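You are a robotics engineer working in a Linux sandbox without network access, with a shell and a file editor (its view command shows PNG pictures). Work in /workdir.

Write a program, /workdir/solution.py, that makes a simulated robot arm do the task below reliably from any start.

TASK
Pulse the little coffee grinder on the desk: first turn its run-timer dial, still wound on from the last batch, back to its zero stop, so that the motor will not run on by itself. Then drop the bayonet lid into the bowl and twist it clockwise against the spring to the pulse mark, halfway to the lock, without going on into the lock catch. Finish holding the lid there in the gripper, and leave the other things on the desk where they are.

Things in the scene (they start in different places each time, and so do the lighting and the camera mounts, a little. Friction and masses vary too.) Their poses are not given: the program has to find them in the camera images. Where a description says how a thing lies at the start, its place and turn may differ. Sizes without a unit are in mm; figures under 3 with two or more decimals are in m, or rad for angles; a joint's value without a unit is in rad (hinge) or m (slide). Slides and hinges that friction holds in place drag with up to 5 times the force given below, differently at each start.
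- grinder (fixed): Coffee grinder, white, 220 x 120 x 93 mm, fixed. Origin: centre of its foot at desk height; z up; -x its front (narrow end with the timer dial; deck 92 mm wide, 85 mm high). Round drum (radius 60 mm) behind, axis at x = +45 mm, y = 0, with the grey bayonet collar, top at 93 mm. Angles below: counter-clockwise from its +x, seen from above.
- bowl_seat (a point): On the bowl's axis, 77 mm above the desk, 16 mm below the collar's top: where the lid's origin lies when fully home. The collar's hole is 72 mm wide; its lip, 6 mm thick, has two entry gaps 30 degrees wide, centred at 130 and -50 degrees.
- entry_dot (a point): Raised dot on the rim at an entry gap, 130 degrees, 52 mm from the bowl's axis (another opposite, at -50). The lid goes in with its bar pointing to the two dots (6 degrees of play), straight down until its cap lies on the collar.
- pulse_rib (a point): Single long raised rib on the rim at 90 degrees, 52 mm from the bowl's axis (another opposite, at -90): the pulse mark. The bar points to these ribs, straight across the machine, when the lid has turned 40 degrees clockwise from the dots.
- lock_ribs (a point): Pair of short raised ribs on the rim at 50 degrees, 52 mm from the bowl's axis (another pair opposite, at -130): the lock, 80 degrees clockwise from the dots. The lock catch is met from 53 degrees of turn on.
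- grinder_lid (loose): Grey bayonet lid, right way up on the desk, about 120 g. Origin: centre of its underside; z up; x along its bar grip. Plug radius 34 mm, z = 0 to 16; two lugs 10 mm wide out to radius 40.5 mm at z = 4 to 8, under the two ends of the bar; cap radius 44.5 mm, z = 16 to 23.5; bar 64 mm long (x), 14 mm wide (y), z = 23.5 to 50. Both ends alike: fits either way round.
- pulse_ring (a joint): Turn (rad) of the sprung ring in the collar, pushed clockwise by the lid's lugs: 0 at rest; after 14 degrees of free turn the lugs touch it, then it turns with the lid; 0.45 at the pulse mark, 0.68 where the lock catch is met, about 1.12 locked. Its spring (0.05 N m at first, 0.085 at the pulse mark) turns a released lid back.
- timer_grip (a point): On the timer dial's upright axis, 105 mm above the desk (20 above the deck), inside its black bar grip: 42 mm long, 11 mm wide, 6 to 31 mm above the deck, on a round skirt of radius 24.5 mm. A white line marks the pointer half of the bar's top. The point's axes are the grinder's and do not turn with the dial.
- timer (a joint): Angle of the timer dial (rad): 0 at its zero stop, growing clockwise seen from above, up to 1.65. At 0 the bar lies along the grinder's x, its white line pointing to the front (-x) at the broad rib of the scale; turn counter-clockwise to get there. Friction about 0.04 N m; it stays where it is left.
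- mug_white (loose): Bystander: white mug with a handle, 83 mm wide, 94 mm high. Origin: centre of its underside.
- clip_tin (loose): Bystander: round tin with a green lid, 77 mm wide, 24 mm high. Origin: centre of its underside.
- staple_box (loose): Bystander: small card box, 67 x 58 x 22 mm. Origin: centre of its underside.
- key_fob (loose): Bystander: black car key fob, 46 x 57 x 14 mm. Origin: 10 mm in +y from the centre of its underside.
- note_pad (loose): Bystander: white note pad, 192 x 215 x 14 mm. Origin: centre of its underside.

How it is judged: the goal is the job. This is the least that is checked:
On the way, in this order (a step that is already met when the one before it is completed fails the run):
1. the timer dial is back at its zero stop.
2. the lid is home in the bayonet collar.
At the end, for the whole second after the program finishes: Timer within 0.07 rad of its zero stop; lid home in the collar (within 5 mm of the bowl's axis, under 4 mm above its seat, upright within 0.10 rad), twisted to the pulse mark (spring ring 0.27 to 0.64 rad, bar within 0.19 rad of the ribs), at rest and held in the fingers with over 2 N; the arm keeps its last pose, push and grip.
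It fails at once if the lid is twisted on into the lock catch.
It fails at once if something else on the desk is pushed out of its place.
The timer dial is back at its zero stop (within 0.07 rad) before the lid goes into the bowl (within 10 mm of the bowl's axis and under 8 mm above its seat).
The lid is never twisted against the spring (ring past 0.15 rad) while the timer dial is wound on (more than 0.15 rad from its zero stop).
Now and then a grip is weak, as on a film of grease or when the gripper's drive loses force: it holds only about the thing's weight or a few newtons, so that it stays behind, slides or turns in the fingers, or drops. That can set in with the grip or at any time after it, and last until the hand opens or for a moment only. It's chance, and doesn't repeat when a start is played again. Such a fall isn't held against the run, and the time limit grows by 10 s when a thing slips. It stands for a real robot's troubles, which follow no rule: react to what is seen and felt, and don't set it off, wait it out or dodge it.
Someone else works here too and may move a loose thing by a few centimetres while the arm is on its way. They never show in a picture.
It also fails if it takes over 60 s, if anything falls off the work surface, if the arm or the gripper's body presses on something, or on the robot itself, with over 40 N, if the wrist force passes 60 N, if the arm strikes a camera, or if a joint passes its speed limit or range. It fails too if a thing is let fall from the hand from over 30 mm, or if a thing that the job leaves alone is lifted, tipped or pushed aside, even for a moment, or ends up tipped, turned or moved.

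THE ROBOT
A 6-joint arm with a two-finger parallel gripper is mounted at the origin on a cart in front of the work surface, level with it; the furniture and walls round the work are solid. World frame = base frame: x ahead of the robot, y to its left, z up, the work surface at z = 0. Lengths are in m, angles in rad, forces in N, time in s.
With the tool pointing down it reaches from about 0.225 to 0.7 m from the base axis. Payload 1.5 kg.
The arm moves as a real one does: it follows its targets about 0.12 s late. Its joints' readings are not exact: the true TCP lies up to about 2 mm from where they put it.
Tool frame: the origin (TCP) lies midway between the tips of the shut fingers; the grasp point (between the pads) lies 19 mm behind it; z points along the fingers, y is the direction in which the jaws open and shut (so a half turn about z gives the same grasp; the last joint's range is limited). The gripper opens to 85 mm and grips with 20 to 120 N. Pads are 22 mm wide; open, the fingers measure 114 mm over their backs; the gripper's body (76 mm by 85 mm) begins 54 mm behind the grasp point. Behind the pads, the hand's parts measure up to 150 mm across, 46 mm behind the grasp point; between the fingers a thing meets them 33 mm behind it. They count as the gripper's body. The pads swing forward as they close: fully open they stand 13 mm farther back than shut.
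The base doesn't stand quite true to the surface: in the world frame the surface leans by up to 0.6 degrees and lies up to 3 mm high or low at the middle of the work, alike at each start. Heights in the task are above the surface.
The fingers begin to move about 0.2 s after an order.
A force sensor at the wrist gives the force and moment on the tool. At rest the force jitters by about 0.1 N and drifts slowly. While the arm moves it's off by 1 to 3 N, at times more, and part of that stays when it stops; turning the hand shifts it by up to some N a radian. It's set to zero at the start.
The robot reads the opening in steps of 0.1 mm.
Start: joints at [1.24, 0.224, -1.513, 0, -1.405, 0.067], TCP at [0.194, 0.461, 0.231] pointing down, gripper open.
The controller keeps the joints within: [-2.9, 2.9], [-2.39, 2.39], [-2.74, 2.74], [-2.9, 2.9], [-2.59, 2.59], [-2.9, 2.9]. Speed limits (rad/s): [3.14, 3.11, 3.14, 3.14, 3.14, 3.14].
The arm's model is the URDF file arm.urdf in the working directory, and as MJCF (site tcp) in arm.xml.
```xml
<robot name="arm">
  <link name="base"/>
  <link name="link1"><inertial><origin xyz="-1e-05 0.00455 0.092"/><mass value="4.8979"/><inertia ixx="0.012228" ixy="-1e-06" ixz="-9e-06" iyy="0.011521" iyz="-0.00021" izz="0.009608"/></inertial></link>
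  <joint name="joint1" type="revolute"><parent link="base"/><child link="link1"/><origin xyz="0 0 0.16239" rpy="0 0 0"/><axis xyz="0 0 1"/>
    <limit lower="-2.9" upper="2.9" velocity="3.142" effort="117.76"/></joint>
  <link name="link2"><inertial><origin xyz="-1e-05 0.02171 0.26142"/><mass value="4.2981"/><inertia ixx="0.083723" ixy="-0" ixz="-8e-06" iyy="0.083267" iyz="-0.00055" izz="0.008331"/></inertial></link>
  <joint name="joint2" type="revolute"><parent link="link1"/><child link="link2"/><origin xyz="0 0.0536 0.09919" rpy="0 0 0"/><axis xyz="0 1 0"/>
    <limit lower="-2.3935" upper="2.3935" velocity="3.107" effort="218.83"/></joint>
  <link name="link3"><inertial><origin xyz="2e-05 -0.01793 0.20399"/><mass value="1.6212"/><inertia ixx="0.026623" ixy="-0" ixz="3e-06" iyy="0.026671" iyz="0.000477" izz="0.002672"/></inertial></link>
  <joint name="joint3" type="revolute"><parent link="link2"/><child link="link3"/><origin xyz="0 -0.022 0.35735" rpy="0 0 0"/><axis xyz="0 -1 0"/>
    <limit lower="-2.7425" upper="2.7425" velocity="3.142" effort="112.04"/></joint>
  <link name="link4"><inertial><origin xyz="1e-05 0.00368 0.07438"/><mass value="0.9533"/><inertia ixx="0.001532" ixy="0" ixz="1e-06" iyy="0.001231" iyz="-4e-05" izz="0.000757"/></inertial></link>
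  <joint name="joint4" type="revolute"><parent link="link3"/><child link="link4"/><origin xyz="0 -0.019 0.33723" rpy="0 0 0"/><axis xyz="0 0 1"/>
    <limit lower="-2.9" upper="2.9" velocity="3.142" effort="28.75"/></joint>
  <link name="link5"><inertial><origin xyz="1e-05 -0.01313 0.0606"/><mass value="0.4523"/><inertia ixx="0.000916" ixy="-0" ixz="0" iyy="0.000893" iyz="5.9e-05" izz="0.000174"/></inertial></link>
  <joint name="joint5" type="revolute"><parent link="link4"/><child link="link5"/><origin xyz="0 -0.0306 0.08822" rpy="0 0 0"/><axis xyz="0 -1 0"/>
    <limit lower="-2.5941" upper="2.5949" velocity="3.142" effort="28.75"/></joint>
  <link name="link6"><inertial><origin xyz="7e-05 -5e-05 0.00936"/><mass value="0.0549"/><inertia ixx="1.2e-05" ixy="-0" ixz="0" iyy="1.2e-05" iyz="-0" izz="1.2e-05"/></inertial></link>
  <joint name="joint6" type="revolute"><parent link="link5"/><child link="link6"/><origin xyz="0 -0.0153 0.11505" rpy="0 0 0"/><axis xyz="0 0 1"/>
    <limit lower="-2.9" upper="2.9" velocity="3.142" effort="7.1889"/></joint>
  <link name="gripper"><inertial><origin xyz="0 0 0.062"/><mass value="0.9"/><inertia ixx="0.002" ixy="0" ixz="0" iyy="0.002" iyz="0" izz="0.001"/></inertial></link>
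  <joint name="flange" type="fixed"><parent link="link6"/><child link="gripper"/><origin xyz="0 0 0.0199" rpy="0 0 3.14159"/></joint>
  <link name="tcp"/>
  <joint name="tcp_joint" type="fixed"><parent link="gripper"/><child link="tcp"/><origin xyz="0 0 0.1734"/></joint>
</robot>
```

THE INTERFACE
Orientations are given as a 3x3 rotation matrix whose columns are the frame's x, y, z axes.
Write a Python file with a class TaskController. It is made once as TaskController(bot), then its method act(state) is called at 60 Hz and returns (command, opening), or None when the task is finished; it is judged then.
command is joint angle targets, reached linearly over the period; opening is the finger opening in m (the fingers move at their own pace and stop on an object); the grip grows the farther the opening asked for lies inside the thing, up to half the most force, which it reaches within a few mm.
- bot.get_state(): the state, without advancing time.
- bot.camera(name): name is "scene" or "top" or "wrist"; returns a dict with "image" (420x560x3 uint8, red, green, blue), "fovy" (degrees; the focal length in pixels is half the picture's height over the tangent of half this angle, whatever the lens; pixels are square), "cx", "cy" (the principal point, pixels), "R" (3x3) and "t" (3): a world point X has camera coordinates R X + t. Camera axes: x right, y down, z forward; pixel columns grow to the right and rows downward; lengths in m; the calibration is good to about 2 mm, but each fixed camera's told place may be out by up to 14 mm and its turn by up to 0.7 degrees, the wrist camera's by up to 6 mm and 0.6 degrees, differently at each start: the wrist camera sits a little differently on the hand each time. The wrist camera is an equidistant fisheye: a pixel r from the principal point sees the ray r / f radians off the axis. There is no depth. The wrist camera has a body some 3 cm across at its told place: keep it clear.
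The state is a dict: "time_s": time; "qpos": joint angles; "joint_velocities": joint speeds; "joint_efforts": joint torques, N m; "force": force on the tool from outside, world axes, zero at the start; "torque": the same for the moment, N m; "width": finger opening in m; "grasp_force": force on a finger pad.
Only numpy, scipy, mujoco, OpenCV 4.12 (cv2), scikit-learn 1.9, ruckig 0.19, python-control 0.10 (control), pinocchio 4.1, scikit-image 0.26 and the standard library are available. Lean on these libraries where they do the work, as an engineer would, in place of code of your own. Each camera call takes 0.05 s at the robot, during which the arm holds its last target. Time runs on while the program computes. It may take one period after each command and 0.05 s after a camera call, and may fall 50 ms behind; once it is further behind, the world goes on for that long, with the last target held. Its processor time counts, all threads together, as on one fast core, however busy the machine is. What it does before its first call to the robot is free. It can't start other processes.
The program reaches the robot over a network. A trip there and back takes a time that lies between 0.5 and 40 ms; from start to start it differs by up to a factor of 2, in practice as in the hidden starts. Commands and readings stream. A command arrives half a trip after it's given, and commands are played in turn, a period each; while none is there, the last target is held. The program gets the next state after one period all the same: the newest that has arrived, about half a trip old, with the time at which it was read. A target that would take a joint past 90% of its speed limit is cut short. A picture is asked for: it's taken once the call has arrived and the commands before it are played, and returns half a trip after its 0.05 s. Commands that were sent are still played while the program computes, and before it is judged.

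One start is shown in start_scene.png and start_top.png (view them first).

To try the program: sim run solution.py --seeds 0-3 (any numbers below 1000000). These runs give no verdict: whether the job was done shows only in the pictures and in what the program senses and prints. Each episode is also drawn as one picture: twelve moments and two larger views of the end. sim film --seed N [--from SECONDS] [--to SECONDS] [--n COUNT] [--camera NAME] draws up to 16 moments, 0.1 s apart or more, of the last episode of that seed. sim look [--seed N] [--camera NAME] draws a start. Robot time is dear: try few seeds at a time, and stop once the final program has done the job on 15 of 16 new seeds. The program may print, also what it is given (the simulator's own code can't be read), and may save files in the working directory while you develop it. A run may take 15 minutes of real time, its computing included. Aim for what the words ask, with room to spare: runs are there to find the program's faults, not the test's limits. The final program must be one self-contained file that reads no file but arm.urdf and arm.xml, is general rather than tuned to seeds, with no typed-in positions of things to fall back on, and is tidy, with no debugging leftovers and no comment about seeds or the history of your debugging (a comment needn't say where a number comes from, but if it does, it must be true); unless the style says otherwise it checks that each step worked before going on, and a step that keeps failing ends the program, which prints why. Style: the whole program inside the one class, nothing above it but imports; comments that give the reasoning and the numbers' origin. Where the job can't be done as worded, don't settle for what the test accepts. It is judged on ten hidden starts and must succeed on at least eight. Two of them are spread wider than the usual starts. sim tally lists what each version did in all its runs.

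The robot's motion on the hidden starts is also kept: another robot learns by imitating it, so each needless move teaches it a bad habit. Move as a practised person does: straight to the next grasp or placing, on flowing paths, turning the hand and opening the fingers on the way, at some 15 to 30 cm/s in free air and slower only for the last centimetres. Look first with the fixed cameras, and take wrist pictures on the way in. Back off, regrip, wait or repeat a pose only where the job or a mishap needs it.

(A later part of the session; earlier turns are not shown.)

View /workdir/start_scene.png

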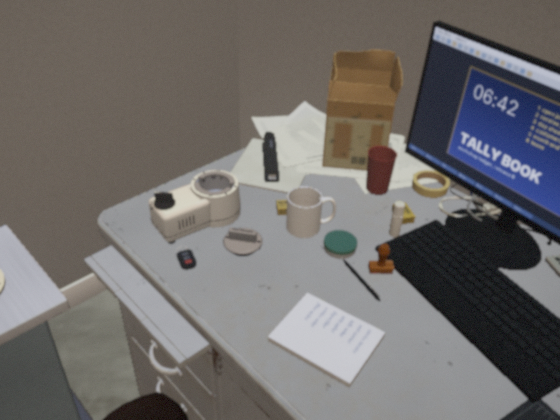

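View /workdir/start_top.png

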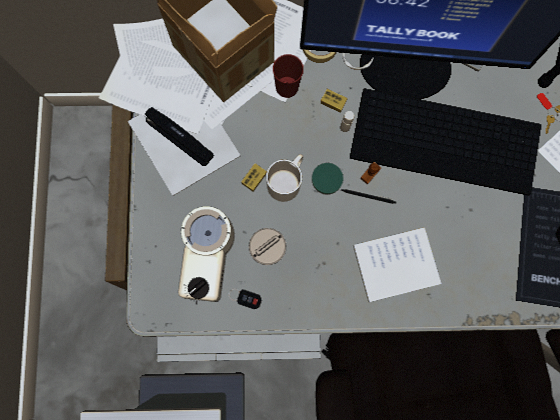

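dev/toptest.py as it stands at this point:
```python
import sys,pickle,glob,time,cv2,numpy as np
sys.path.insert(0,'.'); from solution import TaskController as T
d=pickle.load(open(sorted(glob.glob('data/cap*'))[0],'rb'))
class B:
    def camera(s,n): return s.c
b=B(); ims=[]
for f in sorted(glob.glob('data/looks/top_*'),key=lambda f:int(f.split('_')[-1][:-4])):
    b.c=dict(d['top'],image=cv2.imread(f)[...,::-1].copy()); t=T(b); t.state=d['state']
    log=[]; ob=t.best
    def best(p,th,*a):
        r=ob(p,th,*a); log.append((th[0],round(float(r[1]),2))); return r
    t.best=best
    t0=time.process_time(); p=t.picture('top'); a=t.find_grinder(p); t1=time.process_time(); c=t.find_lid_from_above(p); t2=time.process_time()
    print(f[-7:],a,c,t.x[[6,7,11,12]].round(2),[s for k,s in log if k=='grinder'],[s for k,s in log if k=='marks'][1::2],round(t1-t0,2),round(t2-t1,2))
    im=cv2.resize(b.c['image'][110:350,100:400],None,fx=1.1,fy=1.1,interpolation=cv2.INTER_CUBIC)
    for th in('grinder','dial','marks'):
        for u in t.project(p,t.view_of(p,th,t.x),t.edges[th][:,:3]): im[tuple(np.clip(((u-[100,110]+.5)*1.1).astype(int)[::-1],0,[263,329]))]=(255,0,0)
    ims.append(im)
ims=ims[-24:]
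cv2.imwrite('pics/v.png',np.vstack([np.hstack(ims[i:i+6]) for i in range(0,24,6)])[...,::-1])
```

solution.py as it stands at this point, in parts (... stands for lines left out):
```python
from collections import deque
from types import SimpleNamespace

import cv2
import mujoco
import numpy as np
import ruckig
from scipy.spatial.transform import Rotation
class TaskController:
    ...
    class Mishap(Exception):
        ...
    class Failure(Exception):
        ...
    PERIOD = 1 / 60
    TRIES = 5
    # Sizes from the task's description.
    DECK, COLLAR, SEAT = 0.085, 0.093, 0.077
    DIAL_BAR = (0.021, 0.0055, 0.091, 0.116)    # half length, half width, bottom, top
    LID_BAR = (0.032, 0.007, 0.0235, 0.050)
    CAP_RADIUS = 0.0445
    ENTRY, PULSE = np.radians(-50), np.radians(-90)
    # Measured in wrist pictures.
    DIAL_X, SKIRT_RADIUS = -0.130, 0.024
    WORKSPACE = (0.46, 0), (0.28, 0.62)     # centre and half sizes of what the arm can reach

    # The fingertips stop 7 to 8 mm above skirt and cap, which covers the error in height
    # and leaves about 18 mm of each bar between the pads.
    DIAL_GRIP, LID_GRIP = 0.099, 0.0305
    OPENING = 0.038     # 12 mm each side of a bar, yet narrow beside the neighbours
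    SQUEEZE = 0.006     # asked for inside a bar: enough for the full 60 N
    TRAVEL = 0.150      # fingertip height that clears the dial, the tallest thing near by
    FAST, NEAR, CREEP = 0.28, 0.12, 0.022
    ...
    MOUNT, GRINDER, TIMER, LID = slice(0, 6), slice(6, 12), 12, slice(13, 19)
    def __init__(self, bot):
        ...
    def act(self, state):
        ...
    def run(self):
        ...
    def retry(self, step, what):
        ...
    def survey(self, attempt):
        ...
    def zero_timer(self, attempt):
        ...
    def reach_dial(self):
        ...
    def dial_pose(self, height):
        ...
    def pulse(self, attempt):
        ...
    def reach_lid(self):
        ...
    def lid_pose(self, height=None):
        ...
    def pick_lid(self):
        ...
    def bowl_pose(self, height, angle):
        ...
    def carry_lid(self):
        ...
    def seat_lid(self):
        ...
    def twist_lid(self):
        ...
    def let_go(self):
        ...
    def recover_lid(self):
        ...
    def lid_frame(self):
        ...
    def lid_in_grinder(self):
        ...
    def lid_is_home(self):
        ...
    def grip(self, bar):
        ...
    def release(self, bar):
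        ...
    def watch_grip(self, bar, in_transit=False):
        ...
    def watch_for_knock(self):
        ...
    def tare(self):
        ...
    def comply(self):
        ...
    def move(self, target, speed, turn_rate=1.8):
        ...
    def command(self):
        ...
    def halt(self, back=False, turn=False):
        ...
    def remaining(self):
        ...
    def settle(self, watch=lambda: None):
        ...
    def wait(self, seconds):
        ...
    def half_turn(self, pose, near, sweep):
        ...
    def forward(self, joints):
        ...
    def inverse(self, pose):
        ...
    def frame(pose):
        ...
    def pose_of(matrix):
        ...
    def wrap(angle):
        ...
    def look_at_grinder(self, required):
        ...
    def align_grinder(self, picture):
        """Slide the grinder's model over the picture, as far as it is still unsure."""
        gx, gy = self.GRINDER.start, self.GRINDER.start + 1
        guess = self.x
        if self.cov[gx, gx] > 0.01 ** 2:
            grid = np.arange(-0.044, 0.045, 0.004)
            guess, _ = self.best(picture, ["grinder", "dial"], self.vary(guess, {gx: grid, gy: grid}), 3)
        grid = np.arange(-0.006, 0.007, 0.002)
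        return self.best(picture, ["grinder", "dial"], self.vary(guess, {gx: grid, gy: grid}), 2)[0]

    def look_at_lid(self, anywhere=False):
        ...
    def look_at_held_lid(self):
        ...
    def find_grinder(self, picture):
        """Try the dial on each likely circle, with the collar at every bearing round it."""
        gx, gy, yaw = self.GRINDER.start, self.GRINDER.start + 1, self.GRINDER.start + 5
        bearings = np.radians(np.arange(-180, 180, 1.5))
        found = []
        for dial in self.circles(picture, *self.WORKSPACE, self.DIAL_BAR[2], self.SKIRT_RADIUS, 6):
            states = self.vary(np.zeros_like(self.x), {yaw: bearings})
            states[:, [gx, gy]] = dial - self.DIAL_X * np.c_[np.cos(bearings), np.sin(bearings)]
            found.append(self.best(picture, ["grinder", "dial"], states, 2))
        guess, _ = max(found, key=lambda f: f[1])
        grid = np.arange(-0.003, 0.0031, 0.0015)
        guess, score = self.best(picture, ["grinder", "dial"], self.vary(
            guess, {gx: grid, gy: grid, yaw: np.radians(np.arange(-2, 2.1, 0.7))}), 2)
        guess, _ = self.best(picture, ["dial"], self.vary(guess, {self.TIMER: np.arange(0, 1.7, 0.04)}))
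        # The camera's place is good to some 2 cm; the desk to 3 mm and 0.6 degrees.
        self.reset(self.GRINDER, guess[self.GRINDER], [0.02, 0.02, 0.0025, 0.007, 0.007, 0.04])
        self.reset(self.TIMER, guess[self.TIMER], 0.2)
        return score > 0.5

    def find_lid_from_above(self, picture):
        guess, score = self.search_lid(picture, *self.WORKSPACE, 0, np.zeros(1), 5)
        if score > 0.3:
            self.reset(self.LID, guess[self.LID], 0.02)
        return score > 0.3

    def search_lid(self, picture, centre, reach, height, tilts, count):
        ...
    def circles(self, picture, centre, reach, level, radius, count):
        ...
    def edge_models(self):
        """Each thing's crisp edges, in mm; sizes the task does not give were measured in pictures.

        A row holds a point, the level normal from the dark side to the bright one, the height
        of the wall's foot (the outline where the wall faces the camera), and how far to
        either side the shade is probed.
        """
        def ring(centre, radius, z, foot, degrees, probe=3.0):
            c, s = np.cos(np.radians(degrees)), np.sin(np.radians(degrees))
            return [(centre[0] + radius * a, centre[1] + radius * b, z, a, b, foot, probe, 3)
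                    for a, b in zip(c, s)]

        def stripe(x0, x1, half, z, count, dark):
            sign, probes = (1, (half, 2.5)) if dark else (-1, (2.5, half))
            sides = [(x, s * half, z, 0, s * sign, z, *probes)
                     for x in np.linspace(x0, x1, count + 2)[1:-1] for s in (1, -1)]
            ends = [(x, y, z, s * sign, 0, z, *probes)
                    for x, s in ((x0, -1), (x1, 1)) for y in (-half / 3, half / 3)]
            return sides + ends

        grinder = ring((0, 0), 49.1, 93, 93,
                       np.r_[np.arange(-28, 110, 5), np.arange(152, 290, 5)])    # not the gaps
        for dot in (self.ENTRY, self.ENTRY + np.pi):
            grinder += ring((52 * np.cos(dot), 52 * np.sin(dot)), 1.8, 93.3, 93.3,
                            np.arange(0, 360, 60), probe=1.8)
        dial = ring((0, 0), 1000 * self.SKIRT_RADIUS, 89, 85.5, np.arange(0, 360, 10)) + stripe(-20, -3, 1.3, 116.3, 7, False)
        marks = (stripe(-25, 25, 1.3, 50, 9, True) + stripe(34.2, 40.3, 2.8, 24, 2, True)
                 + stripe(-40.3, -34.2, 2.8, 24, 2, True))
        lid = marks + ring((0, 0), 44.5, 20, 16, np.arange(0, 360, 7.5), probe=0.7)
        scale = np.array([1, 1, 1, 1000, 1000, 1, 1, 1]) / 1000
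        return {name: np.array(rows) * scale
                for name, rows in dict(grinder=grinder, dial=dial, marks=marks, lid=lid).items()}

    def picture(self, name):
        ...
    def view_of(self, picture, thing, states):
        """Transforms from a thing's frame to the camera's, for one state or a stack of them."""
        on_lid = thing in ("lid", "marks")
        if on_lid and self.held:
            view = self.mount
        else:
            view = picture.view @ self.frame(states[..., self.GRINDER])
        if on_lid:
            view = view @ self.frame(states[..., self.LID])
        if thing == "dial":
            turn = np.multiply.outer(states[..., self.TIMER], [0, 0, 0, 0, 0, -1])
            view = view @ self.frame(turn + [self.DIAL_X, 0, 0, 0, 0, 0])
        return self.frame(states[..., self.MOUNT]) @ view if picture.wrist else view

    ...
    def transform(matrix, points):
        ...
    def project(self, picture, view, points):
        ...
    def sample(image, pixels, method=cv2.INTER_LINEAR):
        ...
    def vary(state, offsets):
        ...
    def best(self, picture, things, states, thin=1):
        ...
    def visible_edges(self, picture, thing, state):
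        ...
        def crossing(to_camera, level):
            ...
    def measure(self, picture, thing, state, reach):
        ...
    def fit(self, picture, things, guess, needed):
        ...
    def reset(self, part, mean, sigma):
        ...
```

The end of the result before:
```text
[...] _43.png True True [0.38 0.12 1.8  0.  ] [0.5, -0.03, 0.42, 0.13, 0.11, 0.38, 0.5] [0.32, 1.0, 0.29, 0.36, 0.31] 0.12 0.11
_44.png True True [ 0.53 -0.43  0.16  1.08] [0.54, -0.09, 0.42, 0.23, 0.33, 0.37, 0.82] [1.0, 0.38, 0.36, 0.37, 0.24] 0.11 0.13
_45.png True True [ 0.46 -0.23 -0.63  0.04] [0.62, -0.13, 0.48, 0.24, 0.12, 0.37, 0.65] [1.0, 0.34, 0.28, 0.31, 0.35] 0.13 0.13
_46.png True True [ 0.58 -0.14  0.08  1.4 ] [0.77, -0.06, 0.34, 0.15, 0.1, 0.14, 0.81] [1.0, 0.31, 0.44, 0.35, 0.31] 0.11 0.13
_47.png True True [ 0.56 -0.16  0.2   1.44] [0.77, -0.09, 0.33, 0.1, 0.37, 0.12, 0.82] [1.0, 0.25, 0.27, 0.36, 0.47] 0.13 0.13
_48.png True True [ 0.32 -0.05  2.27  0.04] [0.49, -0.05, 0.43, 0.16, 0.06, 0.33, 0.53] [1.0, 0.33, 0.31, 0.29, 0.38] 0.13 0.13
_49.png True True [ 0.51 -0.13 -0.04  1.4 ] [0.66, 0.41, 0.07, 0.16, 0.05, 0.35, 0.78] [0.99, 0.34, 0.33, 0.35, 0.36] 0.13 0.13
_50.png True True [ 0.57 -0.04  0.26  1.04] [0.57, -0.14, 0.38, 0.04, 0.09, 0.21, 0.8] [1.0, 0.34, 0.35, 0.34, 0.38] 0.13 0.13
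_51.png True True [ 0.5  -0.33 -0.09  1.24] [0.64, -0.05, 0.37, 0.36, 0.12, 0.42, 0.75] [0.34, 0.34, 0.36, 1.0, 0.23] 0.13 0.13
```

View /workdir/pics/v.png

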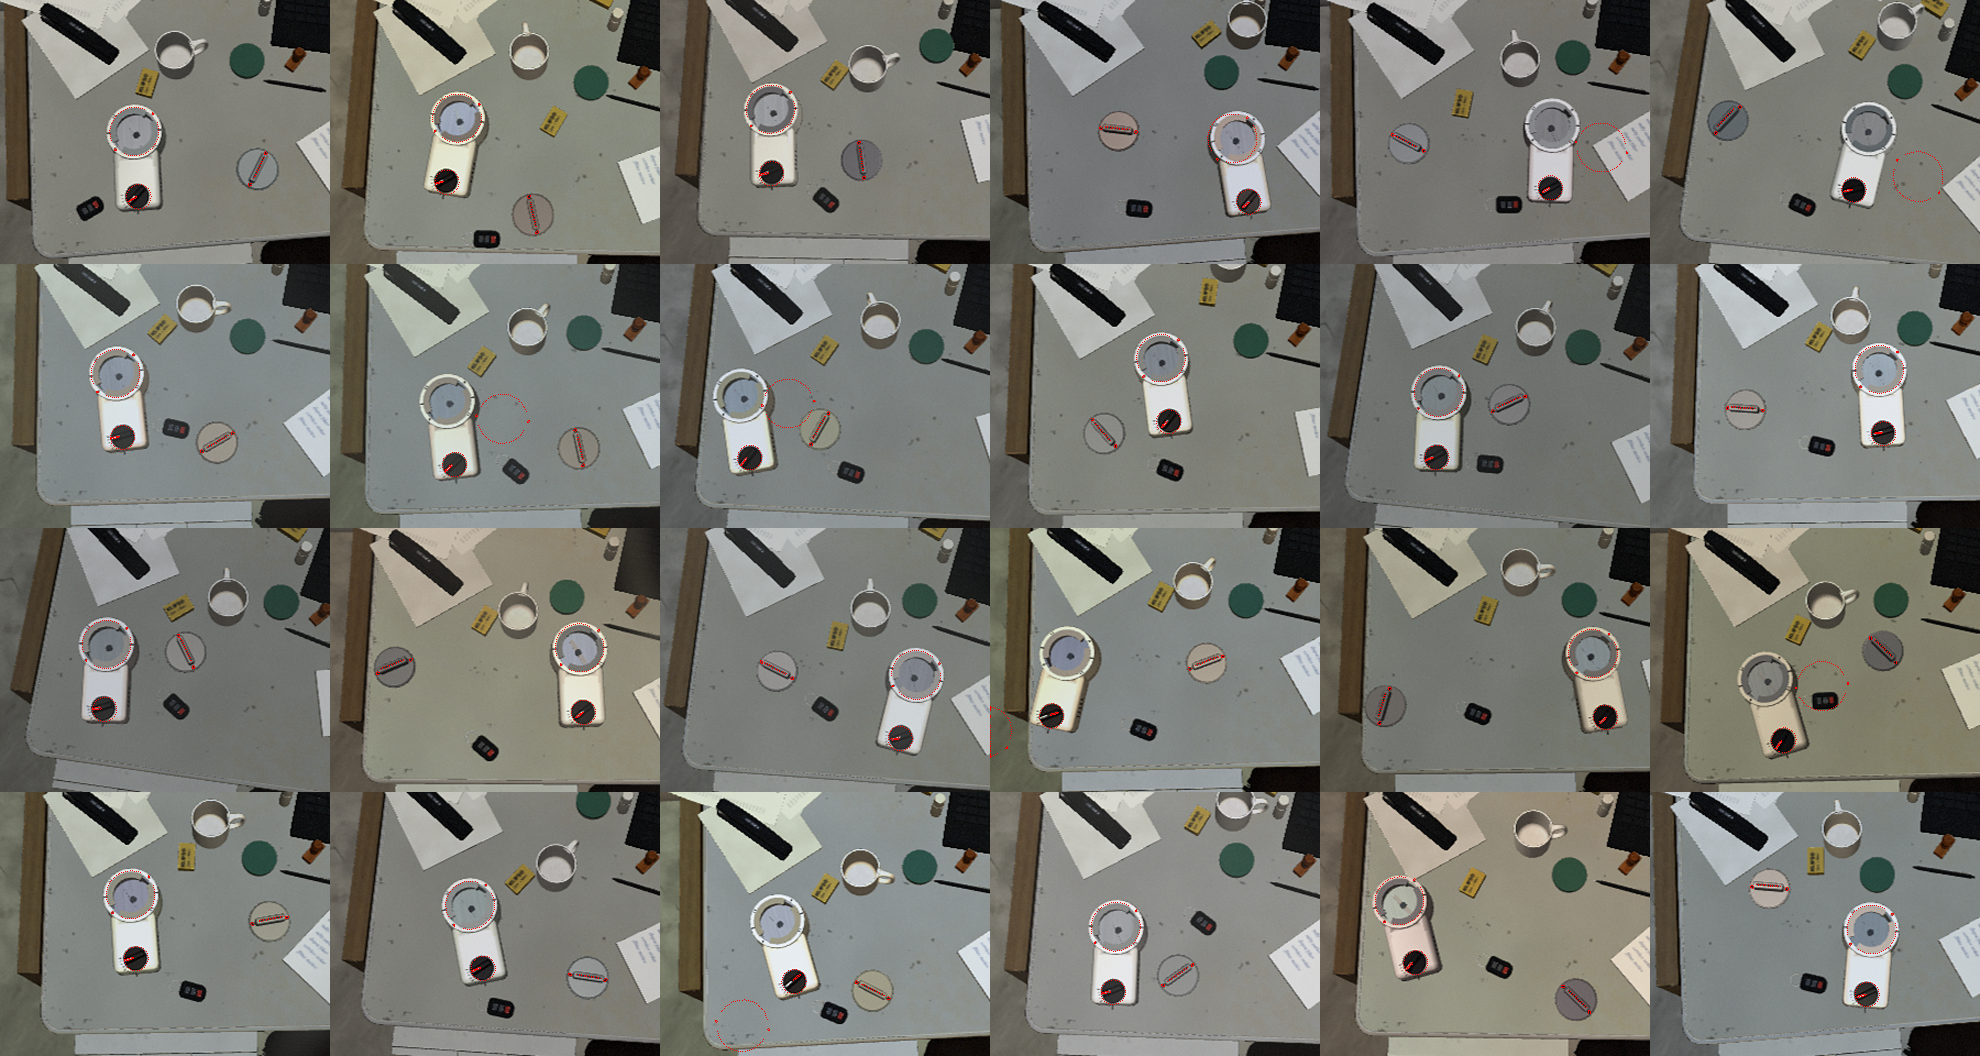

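```bash
cd /workdir; python - <<'E'
s=open('solution.py').read()
a=s.index('        """Try the dial on each likely circle'); b=s.index("        # The camera's place is good to")
s=s[:a]+'''        """Pair the likely bowls with the likely dials that lie at the right distance."""
        gx, gy, yaw = self.GRINDER.start, self.GRINDER.start + 1, self.GRINDER.start + 5
        bowls = self.circles(picture, *self.WORKSPACE, self.COLLAR, self.COLLAR_RADIUS, 4)
        dials = self.circles(picture, *self.WORKSPACE, self.DIAL_BAR[2], self.SKIRT_RADIUS, 4)
        grid = np.arange(-0.003, 0.0031, 0.0015)
        found = [(self.x, 0)]
        for bowl, dial in product(bowls, dials):
            length = np.linalg.norm(bowl - dial)
            if abs(length + self.DIAL_X) < 0.015:
                axis = (bowl - dial) / length
                guess = np.zeros_like(self.x)
                guess[[gx, gy, yaw]] = *(dial - self.DIAL_X * axis), np.arctan2(axis[1], axis[0])
                states = self.vary(guess, {gx: grid, gy: grid, yaw: np.arange(-0.06, 0.061, 0.015)})
                # Turn about the dial, which is the more exactly found of the two.
                bearing = states[:, yaw]
                states[:, [gx, gy]] += self.DIAL_X * (axis - np.c_[np.cos(bearing), np.sin(bearing)])
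                found.append(self.best(picture, ["grinder", "skirt"], states))
        guess, score = max(found, key=lambda f: f[1])
        guess, _ = self.best(picture, ["dial"], self.vary(guess, {self.TIMER: np.arange(0, 1.7, 0.04)}))
'''+s[b:]
s=s.replace('DIAL_X, SKIRT_RADIUS = -0.130, 0.024','DIAL_X, SKIRT_RADIUS, COLLAR_RADIUS = -0.130, 0.024, 0.0491').replace('ring((0, 0), 49.1,','ring((0, 0), 1000 * self.COLLAR_RADIUS,')
s=s.replace('from types','from itertools import product\nfrom types')
s=s.replace('''        dial = ring((0, 0), 1000 * self.SKIRT_RADIUS, 89, 85.5, np.arange(0, 360, 10)) + stripe(-20, -3, 1.3, 116.3, 7, False)
''','''        skirt = ring((0, 0), 1000 * self.SKIRT_RADIUS, 89, 85.5, np.arange(0, 360, 10))
        dial = skirt + stripe(-20, -3, 1.3, 116.3, 7, False)
''').replace('grinder=grinder, dial=dial','grinder=grinder, skirt=skirt, dial=dial').replace('if thing == "dial":\n','if thing in ("dial", "skirt"):\n')
s=s.replace('["grinder", "dial"], self.vary(guess, {gx: grid, gy: grid})','["grinder", "skirt"], self.vary(guess, {gx: grid, gy: grid})')
s=s.replace("if score > 0.3:","if score > 0.6:").replace("return score > 0.3","return score > 0.6")
open('solution.py','w').write(s)
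E
python dev/toptest.py | cut -c1-90
```

View /workdir/pics/v.png

```text
p_4.png True True [ 0.54 -0.07 -0.21  1.12] [0.96, 0.1] [0.22, 1.0, 0.23, 0.28, 0.29] 0.39
p_5.png True True [ 0.53 -0.4  -0.13  1.68] [0.68, 0.42] [0.31, 0.99, 0.25, 0.33, 0.43] 0.
p_6.png True True [ 0.55 -0.06 -0.1   1.08] [0.87, 0.41] [0.38, 0.99, 0.26, 0.3, 0.22] 0.1
p_7.png True True [ 0.49 -0.21 -0.16  1.  ] [0.96] [0.24, 0.97, 0.26, 0.3, 0.33] 0.21 0.13
p_8.png True True [ 0.49 -0.1   0.24  1.24] [0.9, -0.12] [0.99, 0.28, 0.23, 0.34, 0.39] 0.
p_9.png True True [ 0.48 -0.38  0.07  1.32] [0.8, 0.54, 0.33, 0.71] [0.28, 1.0, 0.38, 0.26
_10.png True True [ 0.52 -0.04 -0.12  1.6 ] [0.84] [0.99, 0.34, 0.22, 0.32, 0.36] 0.19 0.1
_11.png True True [ 0.47 -0.27 -0.24  0.8 ] [1.0] [1.0, 0.28, 0.28, 0.26, 0.29] 0.19 0.13
_12.png True True [ 0.54 -0.06  0.13  1.36] [0.83] [0.97, 0.37, 0.34, 0.25, 0.27] 0.2 0.13
_13.png True True [ 0.55 -0.1   0.08  1.16] [0.98, 0.48, 0.59] [0.98, 0.26, 0.28, 0.25, 0.
_14.png True True [ 0.6  -0.27  0.2   1.36] [1.0, -0.14, 0.37] [0.99, 0.32, 0.2, 0.39, 0.3
_15.png True True [ 0.56 -0.13 -0.36  1.48] [0.91, 0.41, 0.54] [0.84, 0.27, 0.38, 0.31, 0.
_16.png True True [ 0.56 -0.09  0.23  1.  ] [0.71, 0.36] [0.37, 1.0, 0.26, 0.45, 0.25] 0.2
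_17.png True True [ 0.57 -0.15 -0.07  0.8 ] [0.98, 0.36] [0.98, 0.33, 0.29, 0.28, 0.27] 0.
_18.png True True [ 0.46 -0.42 -0.33  0.92] [0.88, 0.42] [0.99, 0.4, 0.27, 0.33, 0.28] 0.2
_19.png True True [ 0.53 -0.32 -0.26  1.64] [0.78, -0.12] [0.97, 0.35, 0.28, 0.31, 0.38] 0
_20.png True True [ 0.47 -0.27  0.01  1.08] [0.96, 0.41, 0.3, 0.19] [0.99, 0.28, 0.27, 0.1
_21.png True True [ 0.51 -0.03 -0.11  1.24] [0.85] [0.98, 0.32, 0.28, 0.33, 0.21] 0.2 0.12
_22.png True True [ 0.51 -0.37  0.03  1.24] [0.81, -0.03] [0.97, 0.24, 0.34, 0.29, 0.18] 0
_23.png True True [ 0.55 -0.05 -0.18  1.16] [0.91, 0.19] [1.0, 0.36, 0.37, 0.26, 0.42] 0.2
_24.png True True [ 0.47 -0.26 -0.02  1.36] [0.88] [0.29, 1.0, 0.37, 0.31, 0.52] 0.19 0.13
_25.png True True [ 0.54 -0.19 -0.01  1.08] [0.91, 0.39] [0.99, 0.42, 0.3, 0.32, 0.22] 0.1
_26.png True True [ 0.54 -0.25  0.15  0.96] [0.88] [0.98, 0.27, 0.25, 0.25, 0.42] 0.21 0.1
_27.png True True [ 0.52 -0.29 -0.15  1.64] [0.81] [0.99, 0.44, 0.37, 0.38, 0.23] 0.19 0.1
_28.png True True [ 0.52 -0.15  0.04  0.92] [0.97, 0.08] [0.98, 0.29, 0.34, 0.29, 0.26] 0.
_29.png True True [ 0.55 -0.14 -0.18  1.12] [0.95, 0.58, 0.26] [0.99, 0.31, 0.41, 0.33, 0.
_30.png True True [ 0.56 -0.1   0.01  1.36] [0.79, 0.29] [0.99, 0.32, 0.3, 0.26, 0.35] 0.2
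_31.png True True [ 0.5  -0.38  0.15  1.24] [0.76] [0.95, 0.34, 0.34, 0.47, 0.34] 0.22 0.1
_32.png True True [ 0.53 -0.35 -0.05  1.2 ] [0.93, -0.01, 0.12] [0.31, 1.0, 0.33, 0.32, 0.
_33.png True True [ 0.52 -0.32 -0.27  1.28] [0.96, 0.32] [1.0, 0.35, 0.5, 0.32, 0.27] 0.24
_34.png True True [ 0.56 -0.11  0.1   1.56] [0.95] [0.99, 0.24, 0.28, 0.27, 0.23] 0.22 0.1
_35.png True True [ 0.51 -0.12  0.12  1.08] [0.95, 0.31, 0.57, 0.02] [0.99, 0.27, 0.27, 0.
_36.png True True [ 0.52 -0.04  0.16  1.16] [0.9] [0.25, 0.38, 1.0, 0.19, 0.12] 0.22 0.13
_37.png True True [ 0.59 -0.23  0.11  0.88] [0.89, 0.38, 0.65, 0.1] [1.0, 0.28, 0.25, 0.49
_38.png True True [ 0.53 -0.12 -0.06  1.16] [0.97] [0.99, 0.24, 0.24, 0.25, 0.28] 0.24 0.1
_39.png True True [ 0.57 -0.34  0.04  1.56] [0.94, 0.44] [0.26, 0.99, 0.36, 0.31, 0.36] 0.
_40.png True True [ 0.55 -0.09 -0.04  1.44] [0.95, 0.48] [0.98, 0.22, 0.3, 0.28, 0.3] 0.23
_41.png True True [ 0.54 -0.38  0.01  1.2 ] [0.93, -0.06] [0.99, 0.39, 0.28, 0.28, 0.27] 0
_42.png True True [ 0.48 -0.4  -0.28  1.2 ] [0.91, 0.61] [0.21, 0.36, 0.98, 0.25, 0.34] 0.
_43.png True True [ 0.53 -0.04 -0.22  1.2 ] [0.95, 0.27] [0.33, 1.0, 0.25, 0.36, 0.32] 0.2
_44.png True True [ 0.53 -0.43  0.15  1.12] [0.97] [1.0, 0.38, 0.37, 0.37, 0.24] 0.19 0.13
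_45.png True True [ 0.48 -0.11  0.27  0.96] [0.98, 0.68] [1.0, 0.34, 0.24, 0.31, 0.32] 0.1
_46.png True True [ 0.58 -0.14  0.07  1.32] [0.94, 0.41, 0.2] [1.0, 0.31, 0.44, 0.35, 0.29
_47.png True True [ 0.56 -0.16  0.18  1.24] [0.95] [1.0, 0.25, 0.28, 0.36, 0.47] 0.19 0.13
_48.png True True [ 0.53 -0.12  0.28  1.48] [0.66, 0.38] [1.0, 0.33, 0.31, 0.29, 0.41] 0.1
_49.png True True [ 0.51 -0.14 -0.05  1.36] [0.93, 0.21, 0.58, 0.03] [0.99, 0.34, 0.34, 0.
_50.png True True [ 0.57 -0.04  0.26  1.16] [0.93] [1.0, 0.34, 0.35, 0.34, 0.39] 0.19 0.14
_51.png True True [ 0.5  -0.33 -0.1   1.16] [0.88] [0.38, 0.35, 0.36, 1.0, 0.23] 0.19 0.13
```

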